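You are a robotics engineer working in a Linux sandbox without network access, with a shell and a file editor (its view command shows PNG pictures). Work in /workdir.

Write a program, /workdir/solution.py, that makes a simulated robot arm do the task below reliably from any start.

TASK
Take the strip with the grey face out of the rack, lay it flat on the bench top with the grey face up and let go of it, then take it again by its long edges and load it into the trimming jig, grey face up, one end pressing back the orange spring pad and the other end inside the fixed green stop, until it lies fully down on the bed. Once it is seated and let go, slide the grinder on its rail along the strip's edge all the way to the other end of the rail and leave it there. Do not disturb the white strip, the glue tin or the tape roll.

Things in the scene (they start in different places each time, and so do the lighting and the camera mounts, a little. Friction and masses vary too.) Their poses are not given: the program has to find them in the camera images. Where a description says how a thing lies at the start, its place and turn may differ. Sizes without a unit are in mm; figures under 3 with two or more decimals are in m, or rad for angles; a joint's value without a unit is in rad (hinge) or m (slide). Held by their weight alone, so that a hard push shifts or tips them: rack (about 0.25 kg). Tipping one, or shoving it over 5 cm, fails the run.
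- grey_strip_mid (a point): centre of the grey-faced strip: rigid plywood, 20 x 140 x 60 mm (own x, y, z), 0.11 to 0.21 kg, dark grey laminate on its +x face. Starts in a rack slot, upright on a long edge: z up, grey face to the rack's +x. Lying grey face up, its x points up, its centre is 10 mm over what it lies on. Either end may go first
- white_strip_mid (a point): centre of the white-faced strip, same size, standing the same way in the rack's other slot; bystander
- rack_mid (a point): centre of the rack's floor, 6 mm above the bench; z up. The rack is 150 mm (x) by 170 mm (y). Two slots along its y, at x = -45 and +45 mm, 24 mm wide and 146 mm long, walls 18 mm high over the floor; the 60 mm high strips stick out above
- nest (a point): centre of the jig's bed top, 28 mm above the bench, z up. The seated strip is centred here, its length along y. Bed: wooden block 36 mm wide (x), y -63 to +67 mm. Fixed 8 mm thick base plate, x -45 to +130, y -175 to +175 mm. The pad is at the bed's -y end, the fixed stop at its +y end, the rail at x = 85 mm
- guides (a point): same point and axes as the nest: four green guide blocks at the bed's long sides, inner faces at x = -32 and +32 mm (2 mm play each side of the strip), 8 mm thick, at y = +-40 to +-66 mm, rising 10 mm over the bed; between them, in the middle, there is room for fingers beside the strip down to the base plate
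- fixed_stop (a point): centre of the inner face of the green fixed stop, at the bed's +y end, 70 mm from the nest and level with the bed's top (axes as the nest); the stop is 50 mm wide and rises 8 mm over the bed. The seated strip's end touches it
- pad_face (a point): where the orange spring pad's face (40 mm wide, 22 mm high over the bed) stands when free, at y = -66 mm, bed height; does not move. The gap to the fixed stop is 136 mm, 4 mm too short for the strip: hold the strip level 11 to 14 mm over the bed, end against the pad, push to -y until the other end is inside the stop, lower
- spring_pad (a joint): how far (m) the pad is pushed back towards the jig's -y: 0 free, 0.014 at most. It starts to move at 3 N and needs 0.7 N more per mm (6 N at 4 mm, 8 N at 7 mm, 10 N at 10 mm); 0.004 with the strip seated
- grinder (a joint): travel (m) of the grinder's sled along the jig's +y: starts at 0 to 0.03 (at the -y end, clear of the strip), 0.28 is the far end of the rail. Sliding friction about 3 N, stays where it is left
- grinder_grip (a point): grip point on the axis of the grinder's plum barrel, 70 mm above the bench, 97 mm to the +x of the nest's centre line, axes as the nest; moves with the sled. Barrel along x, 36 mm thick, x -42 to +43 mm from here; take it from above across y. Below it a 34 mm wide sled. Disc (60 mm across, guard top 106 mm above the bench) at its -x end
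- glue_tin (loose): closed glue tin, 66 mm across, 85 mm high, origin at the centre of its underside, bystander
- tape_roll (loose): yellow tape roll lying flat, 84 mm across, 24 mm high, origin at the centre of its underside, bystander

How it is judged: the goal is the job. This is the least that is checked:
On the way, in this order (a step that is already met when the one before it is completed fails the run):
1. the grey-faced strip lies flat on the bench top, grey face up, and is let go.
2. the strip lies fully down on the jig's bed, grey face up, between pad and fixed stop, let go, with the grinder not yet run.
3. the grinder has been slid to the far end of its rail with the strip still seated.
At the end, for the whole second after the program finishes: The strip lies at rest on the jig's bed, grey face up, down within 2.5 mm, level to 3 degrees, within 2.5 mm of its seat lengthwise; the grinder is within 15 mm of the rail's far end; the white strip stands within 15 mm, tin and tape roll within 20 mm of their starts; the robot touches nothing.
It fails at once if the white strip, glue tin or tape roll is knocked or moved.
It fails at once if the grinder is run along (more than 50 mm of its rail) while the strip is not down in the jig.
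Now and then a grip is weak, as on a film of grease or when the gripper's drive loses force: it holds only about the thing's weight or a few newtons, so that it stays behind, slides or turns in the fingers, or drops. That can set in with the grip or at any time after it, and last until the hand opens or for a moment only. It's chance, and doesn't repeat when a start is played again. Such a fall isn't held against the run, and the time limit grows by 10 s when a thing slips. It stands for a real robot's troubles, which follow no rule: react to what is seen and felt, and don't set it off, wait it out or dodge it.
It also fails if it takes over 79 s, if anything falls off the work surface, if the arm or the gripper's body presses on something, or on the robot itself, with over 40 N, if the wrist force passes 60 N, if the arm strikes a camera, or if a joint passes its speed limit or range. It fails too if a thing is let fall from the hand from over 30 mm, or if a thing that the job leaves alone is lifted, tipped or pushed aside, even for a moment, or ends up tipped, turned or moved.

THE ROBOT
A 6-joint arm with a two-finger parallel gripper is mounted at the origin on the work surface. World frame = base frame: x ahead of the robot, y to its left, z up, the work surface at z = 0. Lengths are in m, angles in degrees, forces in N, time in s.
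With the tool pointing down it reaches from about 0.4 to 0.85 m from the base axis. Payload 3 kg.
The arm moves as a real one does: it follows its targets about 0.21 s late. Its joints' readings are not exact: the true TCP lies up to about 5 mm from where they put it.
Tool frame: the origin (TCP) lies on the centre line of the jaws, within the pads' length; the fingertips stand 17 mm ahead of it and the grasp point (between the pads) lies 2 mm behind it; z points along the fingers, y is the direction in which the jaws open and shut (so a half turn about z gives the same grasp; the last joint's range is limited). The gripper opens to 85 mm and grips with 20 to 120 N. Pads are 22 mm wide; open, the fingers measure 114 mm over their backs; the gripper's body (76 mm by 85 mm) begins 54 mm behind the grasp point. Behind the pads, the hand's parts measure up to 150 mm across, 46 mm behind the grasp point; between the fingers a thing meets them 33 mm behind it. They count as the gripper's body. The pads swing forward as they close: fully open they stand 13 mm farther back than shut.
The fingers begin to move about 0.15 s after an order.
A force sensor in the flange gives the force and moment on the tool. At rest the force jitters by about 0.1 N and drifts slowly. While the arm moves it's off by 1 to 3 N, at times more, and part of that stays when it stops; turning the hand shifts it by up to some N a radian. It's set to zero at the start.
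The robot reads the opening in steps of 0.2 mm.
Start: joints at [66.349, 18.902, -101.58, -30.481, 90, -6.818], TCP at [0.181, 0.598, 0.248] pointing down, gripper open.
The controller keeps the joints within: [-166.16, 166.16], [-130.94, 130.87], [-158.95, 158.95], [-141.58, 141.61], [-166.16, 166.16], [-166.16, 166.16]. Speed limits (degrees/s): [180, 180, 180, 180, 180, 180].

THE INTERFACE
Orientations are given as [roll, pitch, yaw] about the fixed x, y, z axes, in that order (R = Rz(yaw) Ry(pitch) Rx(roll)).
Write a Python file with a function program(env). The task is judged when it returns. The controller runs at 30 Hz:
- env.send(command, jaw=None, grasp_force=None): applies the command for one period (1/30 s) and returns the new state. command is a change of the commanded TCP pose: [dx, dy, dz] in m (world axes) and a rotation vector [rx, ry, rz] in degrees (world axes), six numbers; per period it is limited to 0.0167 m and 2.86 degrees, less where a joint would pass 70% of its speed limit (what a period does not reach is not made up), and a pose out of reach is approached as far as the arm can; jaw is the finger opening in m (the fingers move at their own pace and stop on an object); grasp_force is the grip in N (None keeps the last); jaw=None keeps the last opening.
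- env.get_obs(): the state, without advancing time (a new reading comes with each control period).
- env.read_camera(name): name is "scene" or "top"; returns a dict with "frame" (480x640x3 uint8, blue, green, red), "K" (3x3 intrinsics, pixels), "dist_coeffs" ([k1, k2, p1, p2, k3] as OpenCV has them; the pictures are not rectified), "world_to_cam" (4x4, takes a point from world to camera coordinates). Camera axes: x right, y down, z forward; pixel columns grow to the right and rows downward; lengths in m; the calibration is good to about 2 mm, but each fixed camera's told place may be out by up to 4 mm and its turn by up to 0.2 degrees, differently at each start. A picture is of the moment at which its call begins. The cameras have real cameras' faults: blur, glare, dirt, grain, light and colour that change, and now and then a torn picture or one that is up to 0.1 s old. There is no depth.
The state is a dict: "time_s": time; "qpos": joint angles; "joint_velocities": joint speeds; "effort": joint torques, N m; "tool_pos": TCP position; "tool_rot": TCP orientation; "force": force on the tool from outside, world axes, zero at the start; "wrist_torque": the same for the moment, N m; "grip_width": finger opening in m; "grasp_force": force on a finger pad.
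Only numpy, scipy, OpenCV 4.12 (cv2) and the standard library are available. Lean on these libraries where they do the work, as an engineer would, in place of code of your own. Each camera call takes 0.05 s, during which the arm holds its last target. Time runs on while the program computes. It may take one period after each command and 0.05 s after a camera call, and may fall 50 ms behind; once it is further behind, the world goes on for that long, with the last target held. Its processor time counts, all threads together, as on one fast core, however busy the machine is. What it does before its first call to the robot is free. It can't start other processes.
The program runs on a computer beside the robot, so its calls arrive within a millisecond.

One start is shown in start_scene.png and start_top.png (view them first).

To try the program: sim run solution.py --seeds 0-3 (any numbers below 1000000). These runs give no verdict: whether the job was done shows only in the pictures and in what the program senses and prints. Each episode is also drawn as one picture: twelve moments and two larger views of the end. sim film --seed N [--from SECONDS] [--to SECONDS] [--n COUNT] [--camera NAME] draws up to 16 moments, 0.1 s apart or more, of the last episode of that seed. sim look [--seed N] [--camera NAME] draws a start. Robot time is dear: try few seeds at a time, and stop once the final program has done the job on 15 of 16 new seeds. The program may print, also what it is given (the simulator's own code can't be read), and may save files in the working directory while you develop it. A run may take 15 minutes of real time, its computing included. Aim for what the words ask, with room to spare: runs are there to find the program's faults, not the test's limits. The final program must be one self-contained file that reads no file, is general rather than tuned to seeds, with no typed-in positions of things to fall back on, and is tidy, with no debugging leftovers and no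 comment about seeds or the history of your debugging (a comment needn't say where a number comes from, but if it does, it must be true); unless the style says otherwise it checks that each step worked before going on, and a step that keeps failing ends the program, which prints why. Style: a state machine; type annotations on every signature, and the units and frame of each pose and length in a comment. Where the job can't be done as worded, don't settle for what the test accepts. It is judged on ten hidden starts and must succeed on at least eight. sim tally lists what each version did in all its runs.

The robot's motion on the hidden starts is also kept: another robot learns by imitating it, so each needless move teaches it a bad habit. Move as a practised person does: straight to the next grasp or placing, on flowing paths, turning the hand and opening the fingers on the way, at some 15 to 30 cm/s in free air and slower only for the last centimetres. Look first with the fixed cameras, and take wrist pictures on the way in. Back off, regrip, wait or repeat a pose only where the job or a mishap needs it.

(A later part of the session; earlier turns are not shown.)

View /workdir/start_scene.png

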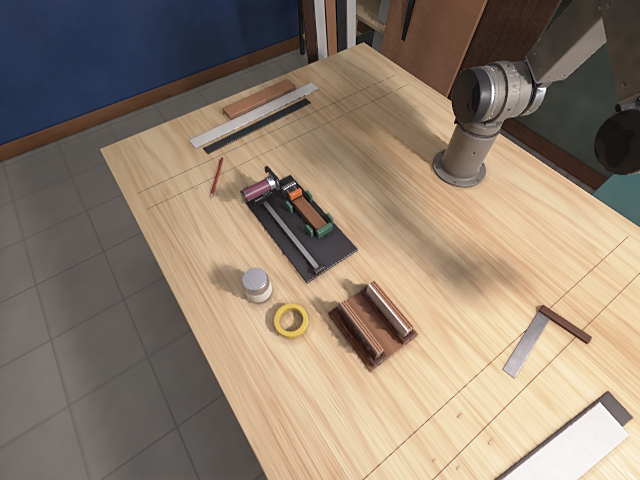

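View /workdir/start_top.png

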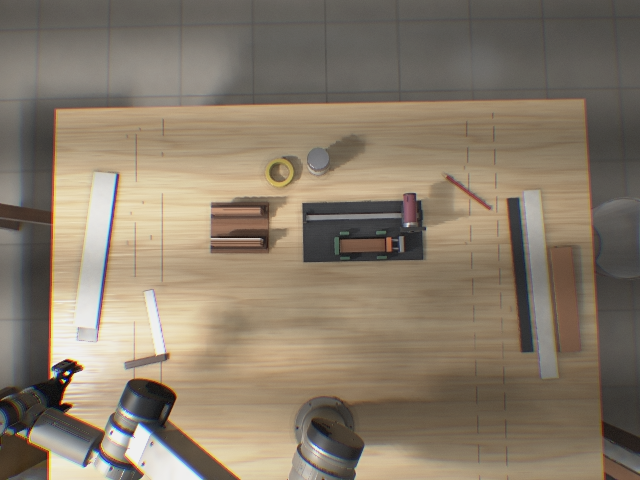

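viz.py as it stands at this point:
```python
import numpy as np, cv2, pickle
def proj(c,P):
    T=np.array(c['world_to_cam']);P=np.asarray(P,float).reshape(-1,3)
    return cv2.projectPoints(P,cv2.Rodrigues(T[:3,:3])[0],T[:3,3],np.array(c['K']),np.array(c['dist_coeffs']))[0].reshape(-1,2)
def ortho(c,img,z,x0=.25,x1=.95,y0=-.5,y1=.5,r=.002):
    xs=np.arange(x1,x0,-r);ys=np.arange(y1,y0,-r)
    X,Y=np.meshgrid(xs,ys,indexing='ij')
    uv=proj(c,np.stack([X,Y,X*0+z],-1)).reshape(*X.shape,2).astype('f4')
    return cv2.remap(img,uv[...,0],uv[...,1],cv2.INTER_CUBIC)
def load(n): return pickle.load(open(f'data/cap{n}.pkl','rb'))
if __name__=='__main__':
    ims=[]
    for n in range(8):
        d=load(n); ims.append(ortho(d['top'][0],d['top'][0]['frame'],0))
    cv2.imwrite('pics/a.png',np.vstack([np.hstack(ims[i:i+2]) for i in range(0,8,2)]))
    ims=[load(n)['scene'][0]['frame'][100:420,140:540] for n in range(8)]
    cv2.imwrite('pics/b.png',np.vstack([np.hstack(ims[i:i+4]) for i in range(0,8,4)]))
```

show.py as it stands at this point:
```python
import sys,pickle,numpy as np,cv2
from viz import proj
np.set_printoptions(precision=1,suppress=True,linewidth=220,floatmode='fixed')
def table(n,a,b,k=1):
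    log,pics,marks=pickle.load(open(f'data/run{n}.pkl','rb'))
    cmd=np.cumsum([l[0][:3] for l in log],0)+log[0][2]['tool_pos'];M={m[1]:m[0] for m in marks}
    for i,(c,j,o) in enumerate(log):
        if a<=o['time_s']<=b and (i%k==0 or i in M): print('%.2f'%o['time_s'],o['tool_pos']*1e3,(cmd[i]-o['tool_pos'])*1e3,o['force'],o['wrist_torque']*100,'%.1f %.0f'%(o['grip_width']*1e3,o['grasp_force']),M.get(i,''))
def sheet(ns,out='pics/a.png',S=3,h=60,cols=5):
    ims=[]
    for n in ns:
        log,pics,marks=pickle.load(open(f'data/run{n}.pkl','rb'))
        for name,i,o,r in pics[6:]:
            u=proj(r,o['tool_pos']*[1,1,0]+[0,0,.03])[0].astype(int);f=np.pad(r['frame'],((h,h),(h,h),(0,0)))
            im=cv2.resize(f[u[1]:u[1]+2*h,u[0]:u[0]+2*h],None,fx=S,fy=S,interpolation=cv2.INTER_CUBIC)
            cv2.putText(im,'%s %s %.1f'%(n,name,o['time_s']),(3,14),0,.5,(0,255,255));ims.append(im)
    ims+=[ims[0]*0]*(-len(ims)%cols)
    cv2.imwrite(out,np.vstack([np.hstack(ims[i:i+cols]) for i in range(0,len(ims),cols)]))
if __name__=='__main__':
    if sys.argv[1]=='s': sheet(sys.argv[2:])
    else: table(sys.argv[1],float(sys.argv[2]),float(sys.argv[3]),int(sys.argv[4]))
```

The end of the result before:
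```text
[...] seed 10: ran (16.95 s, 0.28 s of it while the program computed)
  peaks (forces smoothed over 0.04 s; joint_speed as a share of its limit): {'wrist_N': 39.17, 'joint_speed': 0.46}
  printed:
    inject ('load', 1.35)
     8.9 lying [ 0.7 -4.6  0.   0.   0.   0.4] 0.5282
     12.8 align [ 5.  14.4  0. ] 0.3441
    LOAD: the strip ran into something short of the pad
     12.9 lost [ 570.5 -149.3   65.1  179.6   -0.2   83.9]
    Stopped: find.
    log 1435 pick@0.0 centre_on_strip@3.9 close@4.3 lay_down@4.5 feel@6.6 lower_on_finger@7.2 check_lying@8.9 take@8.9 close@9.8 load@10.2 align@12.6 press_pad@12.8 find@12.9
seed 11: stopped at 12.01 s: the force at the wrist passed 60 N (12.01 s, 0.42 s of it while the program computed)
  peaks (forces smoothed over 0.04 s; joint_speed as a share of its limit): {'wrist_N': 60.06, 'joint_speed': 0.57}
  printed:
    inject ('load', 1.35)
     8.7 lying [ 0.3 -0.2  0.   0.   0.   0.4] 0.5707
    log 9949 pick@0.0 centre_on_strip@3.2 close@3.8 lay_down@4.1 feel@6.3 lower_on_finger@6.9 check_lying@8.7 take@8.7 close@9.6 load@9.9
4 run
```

```bash
cd /workdir; python3 show.py 4756 11.4 13 2; python3 show.py 9949 11.1 12.2 1; cat > z.py <<'E'
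import pickle,numpy as np,cv2,sys
from viz import proj
ims=[]
for n in sys.argv[1:]:
    log,pics,marks=pickle.load(open(f'data/run{n}.pkl','rb'));L=[m for m in marks if m[0]=='lost'][-1][3][0]
    for name,i,o,r in (pics[-4],pics[-1]):
        h=75;u=proj(r,L[:3,3]*[1,1,0])[0].astype(int);f=np.pad(r['frame'],((h,h),(h,h),(0,0)))
        im=cv2.resize(f[u[1]:u[1]+2*h,u[0]:u[0]+2*h],None,fx=3,fy=3,interpolation=cv2.INTER_CUBIC);cv2.putText(im,n,(3,14),0,.5,(0,255,255));ims.append(im)
ims+=[ims[0]*0]*(-len(ims)%4)
cv2.imwrite('pics/a.png',np.vstack([np.hstack(ims[i:i+4]) for i in range(0,len(ims),4)]))
E
python3 z.py 1599 3969 2463 8689 1435
```

View /workdir/pics/a.png

```text
11.42 [542.5  67.6  69.8] [-21.2 -54.9   1.3] [ 0.5  0.8 -2.3] [-0.1 -1.3 -1.3] 58.3 75 
11.48 [535.8  50.5  69.8] [-21.5 -55.2   1.3] [ 0.3  0.1 -0.6] [-0.9 -1.2 -1.4] 58.3 75 
11.55 [529.1  33.3  69.8] [-21.7 -55.3   1.3] [ 0.2  0.8 -2.1] [-1.8 -1.3 -2.2] 58.3 75 
11.62 [522.3  16.0  69.8] [-21.8 -55.4   1.2] [-1.8  0.1 -3.5] [-0.7 -1.3 -2.0] 58.3 75 
11.68 [515.5  -1.3  69.8] [-21.9 -55.3   1.2] [-2.1  0.8 -3.7] [ 0.4 -1.7 -1.6] 58.3 75 
11.75 [508.6 -18.6  69.9] [-21.5 -53.9   0.7] [ 0.7  1.7 -2.2] [-0.8 -0.1 -1.2] 59.8 15 
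11.82 [502.1 -35.7  70.0] [-19.7 -48.7  -1.0] [-0.5  1.1  0.1] [-2.5 -0.1 -1.7] 68.8 0 
11.88 [495.7 -51.8  69.7] [-15.8 -39.0  -3.3] [-0.8  1.4  0.6] [-4.9  1.5 -1.4] 70.3 0 
11.95 [490.2 -65.5  69.0] [-11.2 -27.2  -5.1] [ 0.3  0.7 -0.6] [-6.9  1.4 -1.2] 70.3 0 
12.02 [486.7 -75.8  69.1] [ -7.7 -17.1  -6.7] [0.3 0.1 0.1] [-6.5  1.2 -1.6] 70.3 0 
12.08 [484.7 -82.8  69.1] [ -5.7 -10.1  -7.0] [0.4 3.3 2.9] [ 47.9 -23.3  -6.4] 64.5 2 
12.15 [483.5 -87.1  68.2] [-4.5 -5.7 -6.2] [-0.2  3.6 10.7] [ 53.3 -39.0   6.5] 58.1 68 
12.22 [482.8 -89.6  67.5] [-3.8 -3.3 -5.5] [ 0.9  2.7 14.2] [ 66.9 -63.7   5.2] 57.6 68 
12.28 [482.5 -90.9  67.1] [-3.4 -2.0 -5.0] [ 1.5  2.8 15.3] [ 60.0 -73.7   3.1] 57.3 68 
12.35 [482.2 -91.6  66.8] [-3.2 -1.3 -4.7] [ 1.8  2.2 15.4] [ 47.6 -82.0  -0.6] 56.9 68 
12.42 [482.1 -92.0  66.6] [-3.1 -0.9 -4.6] [ 1.6  1.5 15.0] [ 33.5 -88.2  -2.6] 56.8 69 
12.48 [482.0 -92.2  66.5] [-3.0 -0.6 -4.5] [ 1.6  1.3 14.3] [ 21.7 -91.8  -5.6] 56.4 69 
12.55 [482.0 -92.4  66.5] [-3.0 -0.5 -4.4] [ 1.9 -0.1 14.8] [ 10.8 -88.6  -5.6] 56.3 69 
12.62 [482.0 -92.5  66.4] [-3.0 -0.4 -4.4] [ 2.6  0.7 14.3] [ 10.6 -96.9  -7.1] 56.1 69 
12.68 [481.8 -92.5  66.3] [-2.8 -0.4 -4.3] [1.5 1.0 2.3] [ 3.7  0.6 -1.2] 54.1 0 
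12.75 [482.0 -92.7  66.6] [-3.0 -0.2 -4.5] [ 27.0 -10.0  33.4] [-154.7 -432.4  -38.9] 44.1 32 
11.10 [ 400.7 -104.8   69.8] [ -9.2 -56.6   1.1] [-2.1  0.7 -2.2] [-0.2  4.2  0.7] 58.3 75 
11.13 [ 399.2 -113.8   69.8] [ -9.0 -56.9   1.1] [-0.9  0.7 -1.8] [-1.2  1.7  0.9] 58.3 75 
11.17 [ 397.8 -122.8   69.8] [ -9.0 -57.1   1.1] [-1.0  2.1 -0.9] [-0.3  0.0  0.5] 58.3 75 
11.20 [ 396.6 -131.9   69.9] [ -9.0 -57.2   1.1] [-0.7  0.1 -1.5] [-1.0  0.4  0.5] 58.3 75 
11.23 [ 395.3 -141.0   69.9] [ -9.1 -57.3   1.0] [-0.4 -0.3 -1.2] [-1.8 -0.5  0.5] 58.3 75 
11.27 [ 394.1 -150.2   70.0] [ -9.1 -57.4   0.9] [ 0.9 -0.3 -2.0] [-1.0  0.5 -0.3] 58.3 75 
11.30 [ 392.8 -159.4   70.2] [ -9.2 -57.3   0.7] [ 0.8  1.0 -1.8] [-1.5  0.1  0.0] 58.3 75 
11.33 [ 391.7 -168.7   70.5] [ -9.3 -56.9   0.3] [ 0.0  1.4 -1.2] [-2.0  0.5  0.6] 58.3 75 
11.37 [ 390.5 -178.0   70.8] [ -9.3 -55.7  -0.4] [-0.3  0.2 -1.4] [-2.7 -0.0 -0.1] 58.3 75 
11.40 [ 389.4 -187.2   71.2] [ -9.1 -53.3  -1.4] [-1.2 -0.3 -1.7] [-2.3  1.4  0.5] 58.3 75 
11.43 [ 388.3 -196.4   71.7] [ -8.9 -49.7  -2.9] [-2.1 -0.2 -0.9] [-2.8  1.0 -0.3] 58.3 75 
11.47 [ 387.3 -205.4   72.4] [ -8.4 -44.8  -4.8] [ 0.2  0.9 -1.0] [-5.9  2.4 -0.3] 59.8 17 
11.50 [ 386.4 -213.9   72.8] [ -7.8 -38.8  -6.6] [-0.2  0.5  0.6] [-5.0  1.0 -0.7] 64.1 0 
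11.53 [ 385.3 -221.7   72.7] [ -7.0 -32.4  -7.9] [ 0.2 -0.4 -0.7] [-5.3 -0.7 -0.1] 68.8 0 
11.57 [ 384.2 -228.7   72.3] [ -6.0 -25.9  -8.6] [-0.1 -0.9  0.1] [-10.1   3.8  -0.8] 70.1 0 
11.60 [ 383.3 -234.6   71.7] [ -5.0 -20.2  -8.9] [ 0.6 -0.7 -0.4] [-6.7  2.2 -0.4] 70.3 0 
11.63 [ 382.4 -239.5   70.9] [ -4.2 -15.3  -8.6] [ 1.4 -0.1  1.0] [-6.5  2.5 -0.9] 70.3 0 
11.67 [ 381.7 -243.5   69.9] [ -3.4 -11.4  -7.9] [ 0.6 -1.1 -0.2] [-6.9  1.3 -0.8] 70.3 0 
11.70 [ 380.9 -246.4   68.8] [-2.7 -8.4 -6.8] [ 1.5 -0.7 -0.4] [-5.7  1.2 -1.0] 70.3 0 
11.73 [ 380.3 -248.6   67.6] [-2.0 -6.3 -5.7] [ 1.7 -0.6  0.0] [-4.7  0.9 -0.9] 70.3 0 
11.77 [ 379.7 -250.1   66.6] [-1.4 -4.7 -4.6] [1.5 0.1 0.5] [-3.5  0.5 -0.7] 68.8 0 
11.80 [ 379.2 -251.3   65.6] [-1.0 -3.6 -3.7] [ 1.5 -0.5  0.5] [-2.1  0.8 -0.7] 64.5 0 
11.83 [ 379.0 -252.0   65.0] [-0.8 -2.8 -3.0] [ 7.0  2.0 11.3] [  46.7 -129.7  -11.6] 59.8 8 
11.87 [ 379.9 -252.8   65.3] [-1.7 -2.0 -3.4] [21.4  0.6 12.2] [  -1.0 -415.7  -20.4] 55.6 10 
11.90 [ 381.0 -253.5   65.8] [-2.8 -1.3 -3.9] [ 4.9  9.1 46.0] [195.1   2.9 -34.7] 50.6 34 
11.93 [ 382.5 -254.3   66.9] [-4.2 -0.5 -4.9] [10.2  2.0 47.5] [  79.2 -175.0  -62.0] 45.6 50 
11.97 [ 384.3 -255.4   68.3] [-6.0  0.6 -6.4] [43.6 -4.9 50.9] [ -54.1 -730.1  -81.1] 40.6 33 
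12.00 [ 385.8 -256.2   69.6] [-7.6  1.4 -7.7] [35.6 -1.7 50.9] [ -33.7 -643.4 -125.9] 35.4 42
```

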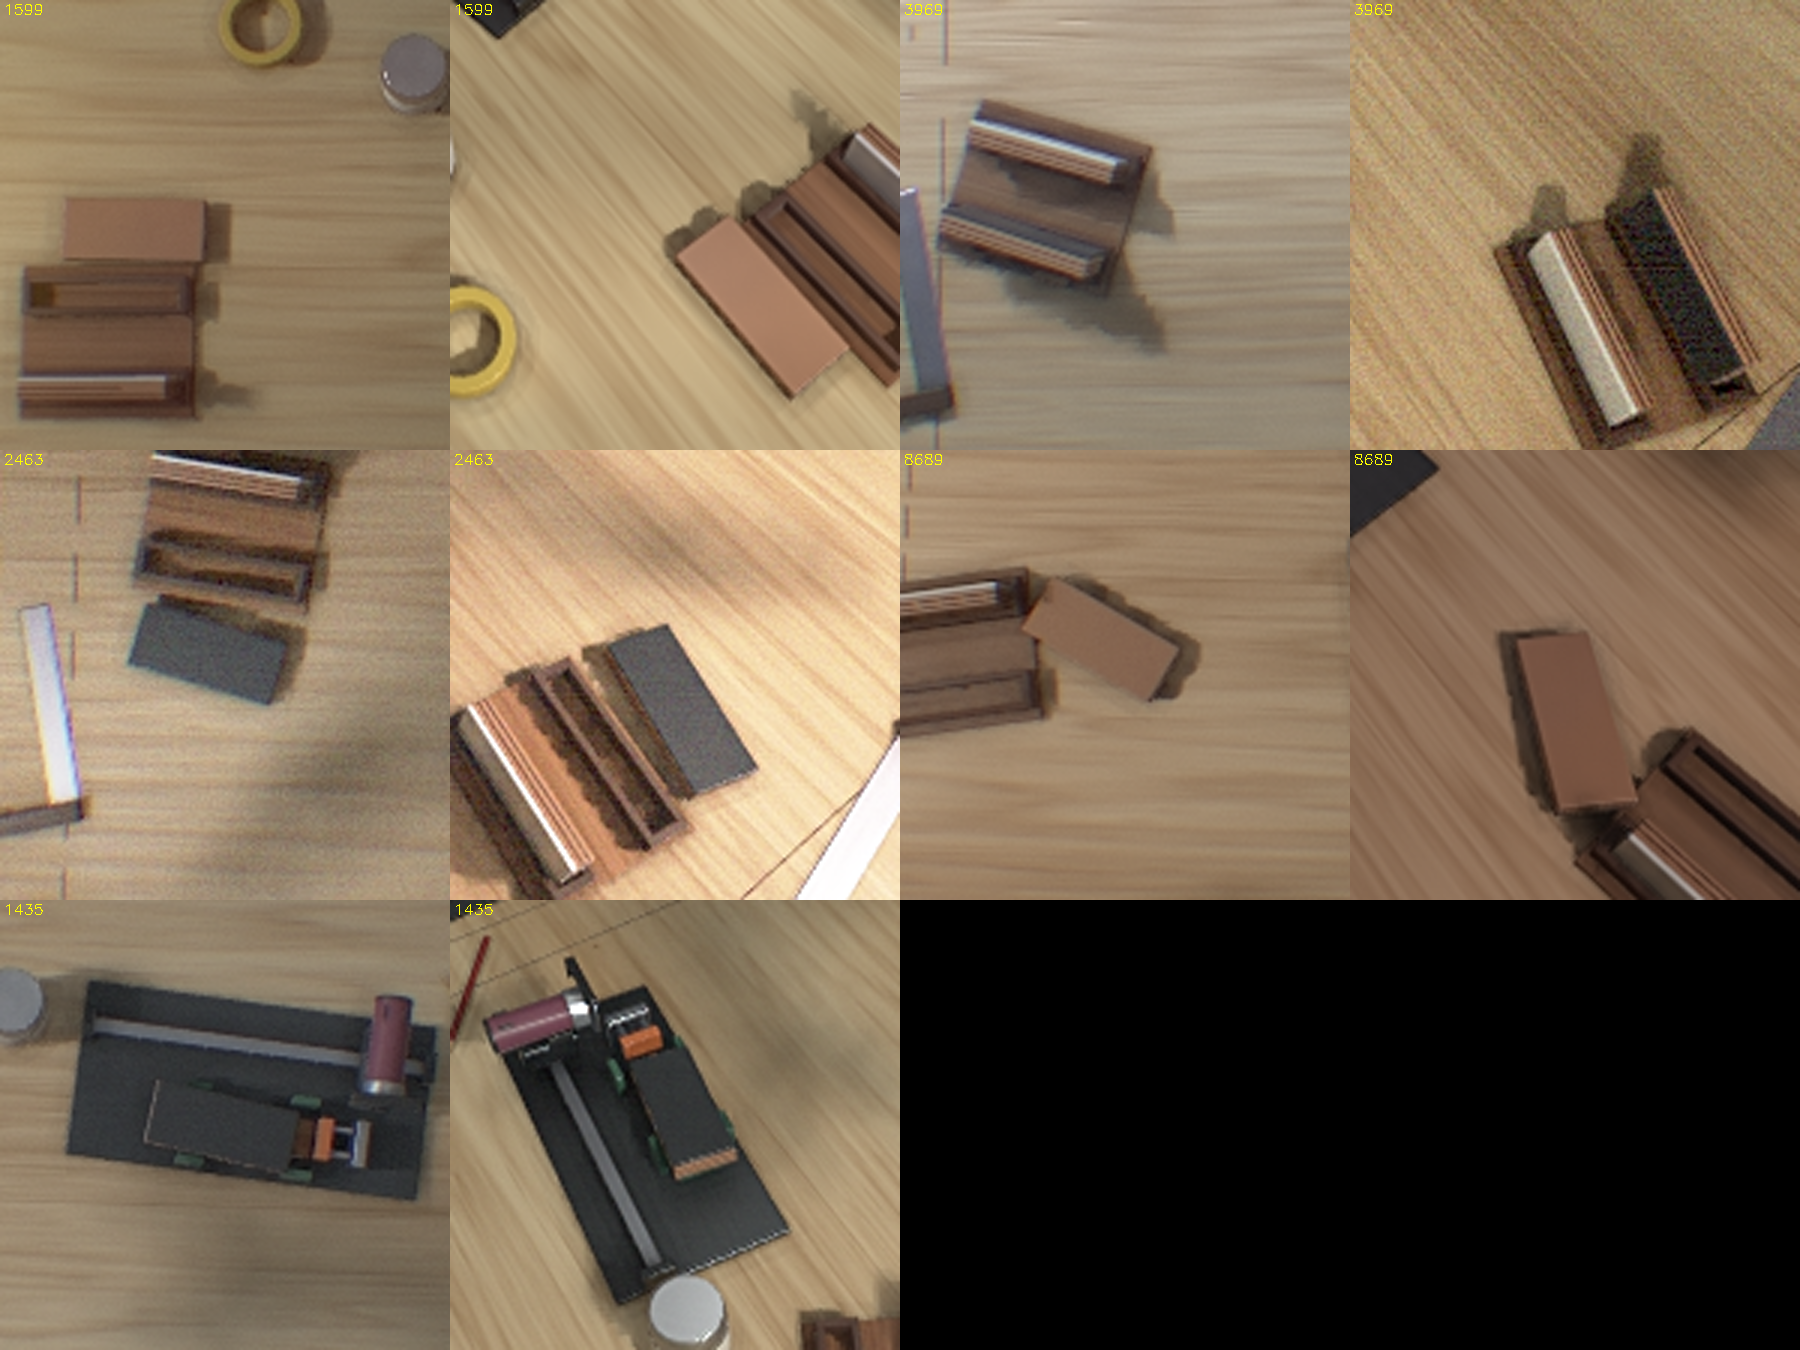

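```bash
cd /workdir; cat > p3b.py <<'E'


GREY_COLOUR = np.array([0.45, 0.38, 0.31])  # blue, green, red as shares of the bench's colour
PLY_COLOUR = np.array([0.66, 0.68, 0.82])
BARE_COLOUR = np.array([0.72, 0.70, 0.88])


def strip_surface(spacing: float) -> tuple[Array, Array, Array]:
    """Points (m, strip frame) over the strip's faces, their areas (m2) as normals, and colour numbers."""
    points, areas, colours = [], [], []
    size = STRIP[1] - STRIP[0]
    for axis, side in itertools.product(range(3), (0, 1)):
        axes = [np.linspace(*STRIP[:, i], 2 * max(1, round(size[i] / spacing)) + 1)[1::2] for i in range(3)]
        axes[axis] = STRIP[side, axis]
        face = np.stack(grid(*axes), -1)
        points.append(face)
        areas.append(np.tile(np.eye(3)[axis] * (2 * side - 1) * size.prod() / size[axis] / len(face), (len(face), 1)))
        colours.append(np.where(face[:, 0] > 7 * MM, 0, 2 if (axis, side) == (0, 0) else 1))
    return np.concatenate(points), np.concatenate(areas), np.concatenate(colours)


def mismatch(image: Array, colour: Array, darkest: float, brightest: float) -> Array:
    """0 to 1: how far each pixel is from `colour` under any light within the given factors."""
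    light = np.clip((image * colour).sum(-1) / (colour * colour).sum(-1), darkest, brightest)
    return np.minimum(((image - light[..., None] * colour) ** 2).sum(-1) / 0.1 ** 2, 1)


class Evidence:
    """One camera's evidence for where the strip is: pixels that have changed and have its colours."""

    def __init__(self, view: View, start: View, bench: Bench, offset: Array) -> None:
        """`offset` (m, world) is how far this camera puts things from where `bench` has them."""
        self.view, self.offset = view, offset
        image, before = cv2.blur(view.image, (3, 3)), cv2.blur(start.image, (3, 3)) + 1e-3
        changed = mismatch(image, before, 0.45, 1.2)
        # Where the strip stood at the start, the rack or the bare bench shows once it has gone.
        stood = np.zeros(changed.shape, np.uint8)
        corners = apply(bench.rack @ pose(x=bench.slot, z=36 * MM), np.stack(grid(*(STRIP + [[-4 * MM], [4 * MM]]).T), -1))
        cv2.fillConvexPoly(stood, cv2.convexHull(start.project(corners + offset).round().astype(np.int32)), 1)
        floor = np.percentile(patch(start, pose(*offset) @ bench.rack, box((-20, 20), (-60, 60), (6, 6))), 75, axis=0)
        there = image[stood > 0]
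        changed[stood > 0] = np.minimum(mismatch(there, floor, 0.3, 1.15), mismatch(there, np.ones(3), 0.6, 1.3))
        self.maps = np.dstack([changed - 0.2 - 0.6 * mismatch(image, colour, darkest, brightest)
                               for colour, darkest, brightest in
                               ((GREY_COLOUR, 0.4, 1.4), (PLY_COLOUR, 0.25, 1.3), (BARE_COLOUR, 0.5, 1.3))]).astype(np.float32)
        for *centre, radius in view.hand:
            middle, rim = view.project(np.array([centre, centre + radius * 1.2 * np.linalg.svd([view.eye - centre])[2][1]]))
            cv2.circle(self.maps, middle.round().astype(int), int(np.linalg.norm(rim - middle)), (0, 0, 0), -1)

    def score(self, poses: Pose, surface: tuple[Array, Array, Array]) -> Array:
        """Evidence summed over the strip's image at each world pose; about 1 for its full face."""
        points, areas, colours = surface
        sight = self.view.eye - poses[:, :3, 3]
        sight = np.einsum("pi,pij->pj", sight / np.linalg.norm(sight, axis=1, keepdims=True), poses[:, :3, :3])
        pixels = self.view.project(apply(poses, points) + self.offset).astype(np.float32)
        values = cv2.remap(self.maps, pixels, None, cv2.INTER_LINEAR)[:, np.arange(len(points)), colours]
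        return (values * np.maximum(sight @ areas.T, 0)).sum(1) / (0.8 * 140 * MM * 60 * MM)


def find_strip(evidence: Sequence[Evidence], near: Pose) -> tuple[Pose, float]:
    """World pose and score of a strip that left the hand at about the world pose `near`."""
    def scorer(spacing: float) -> Callable[[Pose], Array]:
        surface = strip_surface(spacing)
        return lambda poses: np.mean([camera.score(poses, surface) for camera in evidence], 0)

    coarse, medium, fine = scorer(30 * MM), scorer(7 * MM), scorer(3 * MM)
    offsets, turns = np.arange(-150, 151, 12) * MM, np.arange(-75, 90, 15) * DEG
    found = []
    for pitch, heights in ((-90, (12, 40)), (90, (12, 40)), (0, (35,)), (180, (35,))):  # degrees, mm
        poses = level(near) @ pose(*grid(offsets, offsets, np.array(heights) * MM, 0, pitch * DEG, turns))
        guess = poses[np.argmax(coarse(poses))]
        found.append(climb(medium, guess, np.array([6 * MM] * 3 + [6 * DEG, 12 * DEG, 6 * DEG]), 2))
    guess, _ = max(found, key=lambda candidate: candidate[1])
    print([round(f[1],2) for f in found])
    return climb(fine, guess, np.array([2 * MM] * 3 + [2 * DEG, 4 * DEG, 2 * DEG]), 3)
E
cat > loc.py <<'E'
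exec(''.join(open(f'p{i}.py').read() for i in(1,2,3,'3b',4)))
import pickle,time,sys
cv2.setNumThreads(1)
np.set_printoptions(precision=2,suppress=True,linewidth=200)
def pr(P): return np.r_[P[:3,3]*1000,Rotation.from_matrix(P[:3,:3]).as_euler('xyz',degrees=True)]
ims=[]
for n in sys.argv[1:]:
    log,pics,marks=pickle.load(open(f'data/run{n}.pkl','rb'));m=[m for m in marks if m[0]=='lost'][0];L=m[3][0]
    def V(ps):
        p=ps[0];T=pose(*p[2]['tool_pos'],*np.radians(p[2]['tool_rot']));return View([q[3] for q in ps],hand_spheres(T,p[2]['grip_width']))
    ps=[p for p in pics if p[1]>m[1]][:6]
    st=[V(pics[:3]),V(pics[3:6])];vs=[V(ps[:3]),V(ps[3:])];b=Bench(*st)
    t=time.process_time()
    nj=np.linalg.norm(L[:2,3]-b.jig[:2,3])<np.linalg.norm(L[:2,3]-b.rack[:2,3])
    ev=[Evidence(vs[k],st[k],b,(b.jigs[k]-b.jig if nj else b.racks[k]-b.rack)[:3,3]) for k in(0,1)];t1=time.process_time()
    P,s=find_strip(ev,L@inverse(DOWN))
    print(n,round(t1-t,2),round(time.process_time()-t1,2),round(s,2),P[:3,3]*1e3,'up',P[2,:3], pr(inverse(b.jig)@P@pose(pitch=np.pi/2)) if nj else pr(inverse(b.rack)@P))
    for e in ev:
        v=e.view;face=box((10,10),(-50,50),(-20,20))*[np.sign(P[2,0]),1,1];print('    col',np.median(patch(v,pose(*e.offset)@P,face),0))
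        c=v.project(P[None,:3,3])[0].astype(int)-50;S=3
        for src in(v.image*200,e.maps*128+128):
            im=cv2.resize(np.clip(src[c[1]:c[1]+100,c[0]:c[0]+100],0,255).astype('u1'),None,fx=S,fy=S,interpolation=cv2.INTER_CUBIC)
            q=((v.project(apply(P,np.stack(grid(*STRIP.T),-1))+e.offset)-c+.5)*S).astype(int)
            for i in range(8):
                for bit in(1,2,4):
                    if not i&bit: cv2.line(im,tuple(q[i]),tuple(q[i|bit]),(0,255,255) if i&4 else (0,0,255),1)
            ims.append(im)
cv2.imwrite('pics/a.png',np.vstack([np.hstack(ims[i:i+4]) for i in range(0,len(ims),4)]))
E
OMP_NUM_THREADS=1 python3 loc.py 1599 3969 2463 8689 1435
```

View /workdir/pics/a.png

```text
[0.38, 0.59, 0.58, 0.58]
1599 0.54 1.04 0.58 [554.6  283.57   4.32] up [-1.    0.01 -0.07] [106.93 -28.57   4.32 172.89  85.97 172.51]
    col [0.89 0.87 1.02]
    col [0.9  0.86 1.01]
[-0.08, -0.01, -0.02, -0.12]
3969 0.23 0.97 -0.01 [348.94 375.25  49.33] up [-0.02  0.    1.  ] [-42.93  -7.53  49.33   0.     1.    -1.6 ]
    col [0.56 0.62 0.78]
    col [0.54 0.45 0.48]
[0.24, 0.36, 0.36, 0.31]
2463 0.22 1.02 0.35 [480.9  274.44  35.68] up [-0.45 -0.01  0.89] [  7.04 -41.89  35.68  -0.89  27.06   2.26]
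    col [0.77 0.82 0.96]
    col [0.72 0.76 0.87]
[0.17, 0.13, 0.14, 0.19]
8689 0.23 1.02 0.17 [486.16 272.79  16.4 ] up [-0.46  0.22 -0.86] [  -5.49 -147.7    16.4   165.98   27.4   136.65]
    col [0.84 0.85 0.95]
    col [0.86 0.86 0.97]
[0.59, 0.03, 0.59, 0.6]
1435 0.24 0.82 0.6 [ 569.18 -138.9    40.  ] up [ 1.    0.02 -0.09] [-0.77 25.62 40.    1.44 -5.21 -3.75]
    col [0.53 0.42 0.36]
    col [0.48 0.37 0.31]
```

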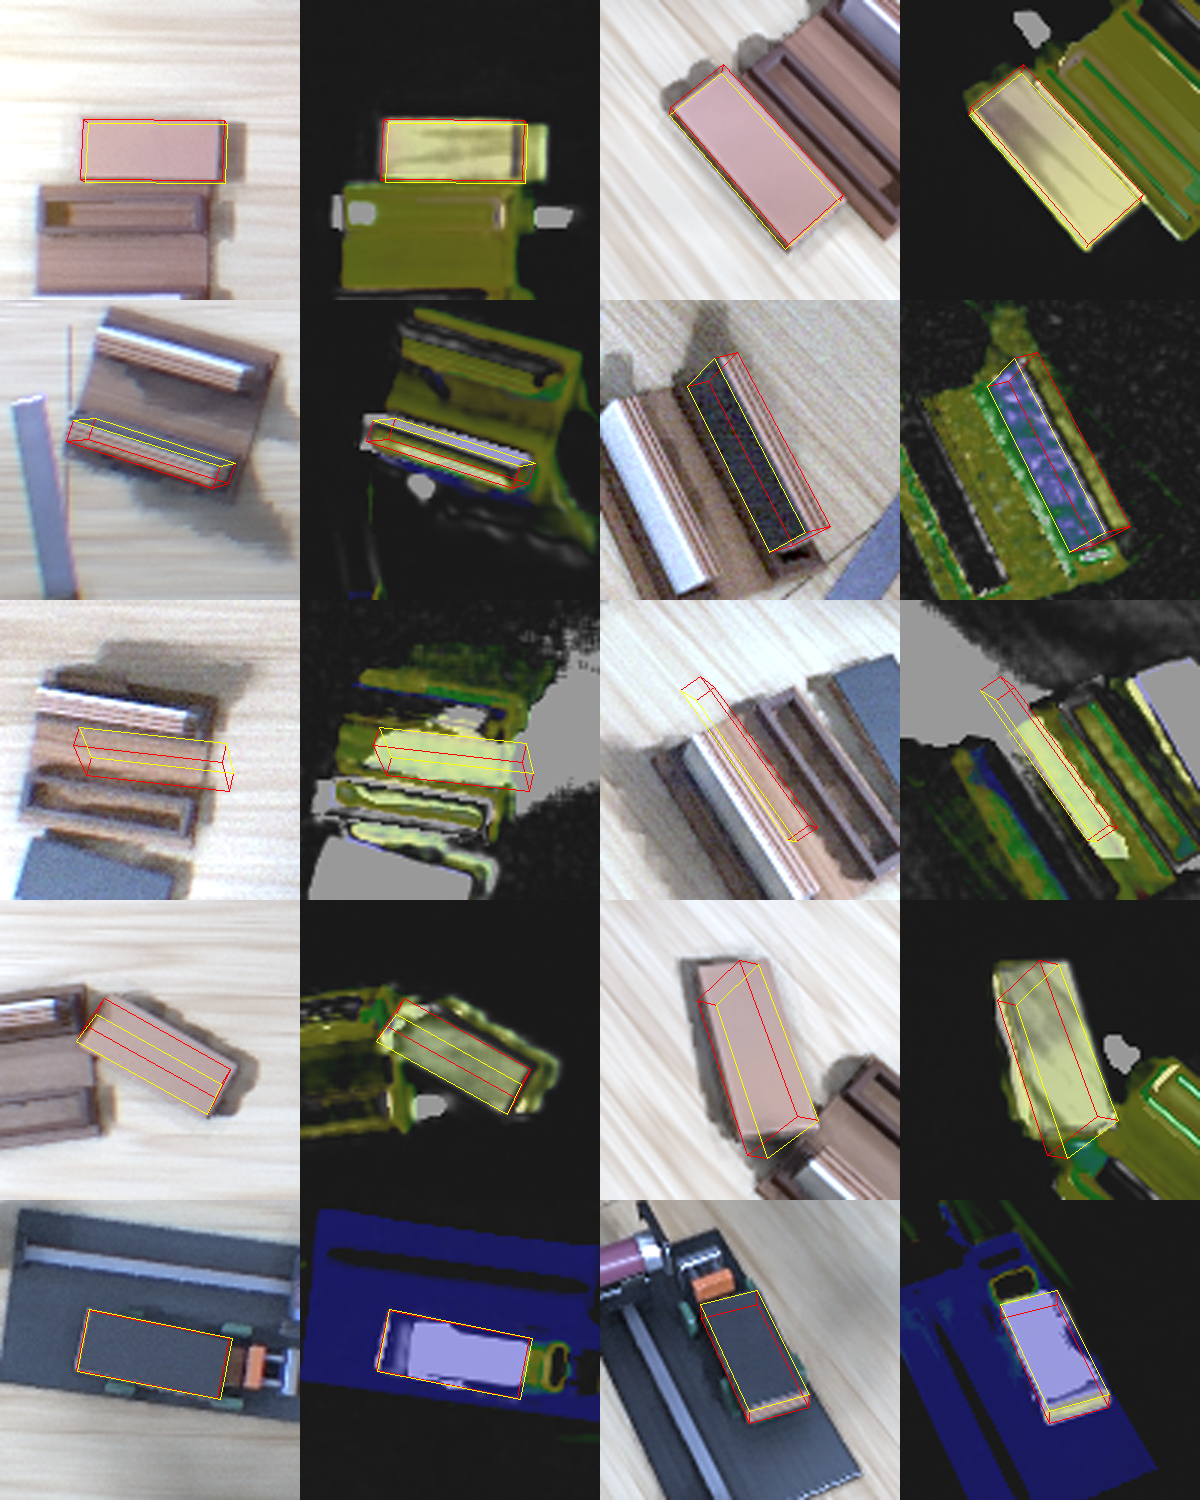

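```bash
cd /workdir; cat > p3b.py <<'E'


# Blue, green and red of the strip's faces as shares of the bench's, and the range of light on them.
FACE_COLOURS = ((np.array([0.50, 0.39, 0.32]), 0.3, 2.0),  # laminate
                (np.array([0.64, 0.66, 0.82]), 0.25, 1.4),  # plywood edges
                (np.array([0.87, 0.85, 1.00]), 0.4, 1.4))  # bare back
CORNERS = np.stack(grid(*STRIP.T), -1)  # m, strip frame
Surface = tuple[Array, Array, Array]  # points (m, strip frame), areas as normals (m2), evidence channels


def strip_surface(spacing: float, rim: float) -> Surface:
    """Points about `spacing` (m) apart on the strip's faces, and on rims that count as `rim` (m) wide."""
    points, areas, channels = [], [], []
    size = STRIP[1] - STRIP[0]
    spread = [np.linspace(*STRIP[:, i], 2 * max(1, round(size[i] / spacing)) + 1)[1::2] for i in range(3)]
    for axis, side in itertools.product(range(3), (0, 1)):
        normal = np.eye(3)[axis] * (2 * side - 1)
        axes = [STRIP[side, i] if i == axis else spread[i] for i in range(3)]
        face = np.stack(grid(*axes), -1)
        points.append(face)
        areas.append(np.tile(normal * size.prod() / size[axis] / len(face), (len(face), 1)))
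        channels.append(np.where(face[:, 0] > 7 * MM, 0, 2 if (axis, side) == (0, 0) else 1))
        for other in ({0, 1, 2} - {axis} if rim else ()):
            edge = np.stack(grid(*[STRIP[:, i] if i == other else axes[i] for i in range(3)]), -1)
            points.append(edge)
            areas.append(np.tile(normal * rim * spacing, (len(edge), 1)))
            channels.append(np.full(len(edge), 3))
    return np.concatenate(points), np.concatenate(areas), np.concatenate(channels)


def mismatch(image: Array, colour: Array, darkest: float, brightest: float) -> Array:
    """0 to 1: how far each pixel is from `colour` under any light within the given factors."""
    colour = colour.astype(np.float32)
    light = np.einsum("...c,...c", image, colour) / np.einsum("...c,...c", colour, colour)
    rest = image - np.clip(light, darkest, brightest)[..., None] * colour
    return np.minimum(np.einsum("...c,...c", rest, rest) / (0.06 + 0.05 * image[..., 1]) ** 2, 1)


class Evidence:
    """One camera's evidence for where the strip is: pixels that have changed and have its colours."""

    def __init__(self, view: View, start: View, bench: Bench, offset: Array) -> None:
        """`offset` (m, world) is how far this camera puts things from where `bench` has them."""
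        self.view, self.offset = view, offset
        image, before = cv2.blur(view.image, (3, 3)), cv2.blur(start.image, (3, 3)) + 1e-3
        changed = mismatch(image, before, 0.45, 2.0)
        # Where the strip stood at the start, the rack or the bare bench shows once it has gone.
        rack = pose(*offset) @ bench.rack
        corners = start.project(apply(rack @ pose(x=bench.slot, z=36 * MM), CORNERS + 4 * MM * np.sign(CORNERS)))
        stood = cv2.fillConvexPoly(np.zeros(changed.shape, np.uint8), cv2.convexHull(corners.round().astype(np.int32)), 1) > 0
        floor = np.percentile(patch(view, rack, box((-20, 20), (-60, 60), (6, 6))), 75, axis=0)
        changed[stood] = np.minimum(mismatch(image[stood], floor, 0.3, 1.15), mismatch(image[stood], np.ones(3), 0.6, 1.5))
        smooth = cv2.GaussianBlur(np.sqrt(view.image), (0, 0), 0.7)
        slope = sum(cv2.Sobel(smooth, -1, dx, 1 - dx, scale=1 / 8) ** 2 for dx in (0, 1))
        self.maps = np.dstack([*(changed - 0.2 - 0.6 * mismatch(image, *face) for face in FACE_COLOURS),
                               np.tanh(8 * np.sqrt(slope.sum(-1)))]).astype(np.float32)
        for *centre, radius in view.hand:
            sideways = np.linalg.svd([view.eye - centre])[2][1]
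            middle, rim = view.project(np.array([centre, centre + 1.2 * radius * sideways]))
            cv2.circle(self.maps, middle.round().astype(int), int(np.linalg.norm(rim - middle)), (0, 0, 0, 0), -1)

    def score(self, poses: Pose, surface: Surface) -> Array:
        """Evidence summed over the strip's image at each world pose; about 1 for its full face."""
        points, areas, channels = surface
        sight = self.view.eye - poses[:, :3, 3]
        sight = np.einsum("pi,pij->pj", sight / np.linalg.norm(sight, axis=1, keepdims=True), poses[:, :3, :3])
        pixels = self.view.project(apply(poses, points) + self.offset).astype(np.float32)
        values = cv2.remap(self.maps, pixels, None, cv2.INTER_LINEAR)[:, np.arange(len(points)), channels]
        return (values * np.maximum(sight @ areas.T, 0)).sum(1) / (140 * MM * 60 * MM)


def find_strip(evidence: Sequence[Evidence], obstacles: Sequence[Obstacle], near: Pose) -> tuple[Pose, float]:
    """World pose and score of a strip that left the hand at about the world pose `near`."""
    def scorer(spacing: float, rim: float) -> Callable[[Pose], Array]:
        surface = strip_surface(spacing, rim)

        def score(poses: Pose) -> Array:
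            seen = np.mean([camera.score(poses, surface) for camera in evidence], 0)
            lowest = apply(poses, CORNERS)[..., 2].min(1)
            support = np.max([o.bounds[1, 2] * (o.distance(poses[:, :3, 3]) < 30 * MM) for o in obstacles], 0)
            return seen - 30 * np.maximum(-lowest, lowest - support - 3 * MM).clip(0)
        return score

    coarse, medium, fine = scorer(30 * MM, 0), scorer(7 * MM, 6 * MM), scorer(3.5 * MM, 12 * MM)
    offsets, turns = np.arange(-156, 157, 12) * MM, np.arange(-75, 90, 15) * DEG
    found = []
    for pitch, height in ((-90, 10), (-90, 38), (90, 10), (90, 38), (0, 33), (180, 33)):  # degrees, mm
        poses = level(near) @ pose(*grid(offsets, offsets, height * MM, 0, pitch * DEG, turns))
        guess = poses[np.argmax(coarse(poses))]
        found.append(climb(medium, guess, np.array([4 * MM] * 3 + [4 * DEG, 8 * DEG, 4 * DEG]), 2))
    guess, _ = max(found, key=lambda candidate: candidate[1])
    print([round(f[1],2) for f in found])
    return climb(fine, guess, np.array([2 * MM] * 3 + [2 * DEG, 4 * DEG, 2 * DEG]), 3)
E
sed -i 's/find_strip(ev,/find_strip(ev,b.obstacles,/; s/e.maps\*128/e.maps[...,:3]*128/' loc.py
OMP_NUM_THREADS=1 python3 loc.py 1599 3969 2463 8689 1435
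```

View /workdir/pics/a.png

```text
[0.25, 0.12, 0.81, 0.77, 0.63, 0.65]
1599 0.16 1.25 1.01 [557.04 286.79  10.  ] up [-1.  0.  0.] [109.43 -25.39  10.     1.36  90.     0.  ]
    col [0.89 0.88 1.03]
    col [0.89 0.86 1.01]
[0.1, 0.11, 0.02, 0.1, 0.23, 0.12]
3969 0.13 1.37 0.45 [352.09 376.46  50.99] up [0.07 0.01 1.  ] [-40.26  -5.47  50.99   0.53  -4.    -2.14]
    col [0.65 0.53 0.5 ]
    col [0.31 0.26 0.25]
[0.89, 0.61, 0.42, 0.24, 0.88, 0.42]
2463 0.16 1.32 1.13 [358.3  333.35  21.01] up [ 0.99  0.09 -0.05] [-122.88   -1.62   21.01  117.37  -83.88 -126.49]
    col [0.86 0.67 0.57]
    col [0.79 0.62 0.51]
[0.02, 0.01, 0.52, 0.22, 0.44, 0.46]
8689 0.12 1.32 0.73 [484.97 267.6   18.54] up [-1.    0.05  0.07] [  -7.46 -152.65   18.54   36.39   85.01   -0.98]
    col [0.85 0.85 0.95]
    col [0.86 0.86 0.97]
[0.6, 0.62, 0.15, 0.15, 0.57, 0.56]
1435 0.19 1.25 0.8 [ 567.84 -141.01   39.  ] up [1.   0.04 0.  ] [-1.87 23.37 39.    2.5   0.   -3.93]
    col [0.53 0.42 0.36]
    col [0.48 0.37 0.31]
<sys>:0: UserWarning: Gimbal lock detected. Setting third angle to zero since it is not possible to uniquely determine all angles.
```

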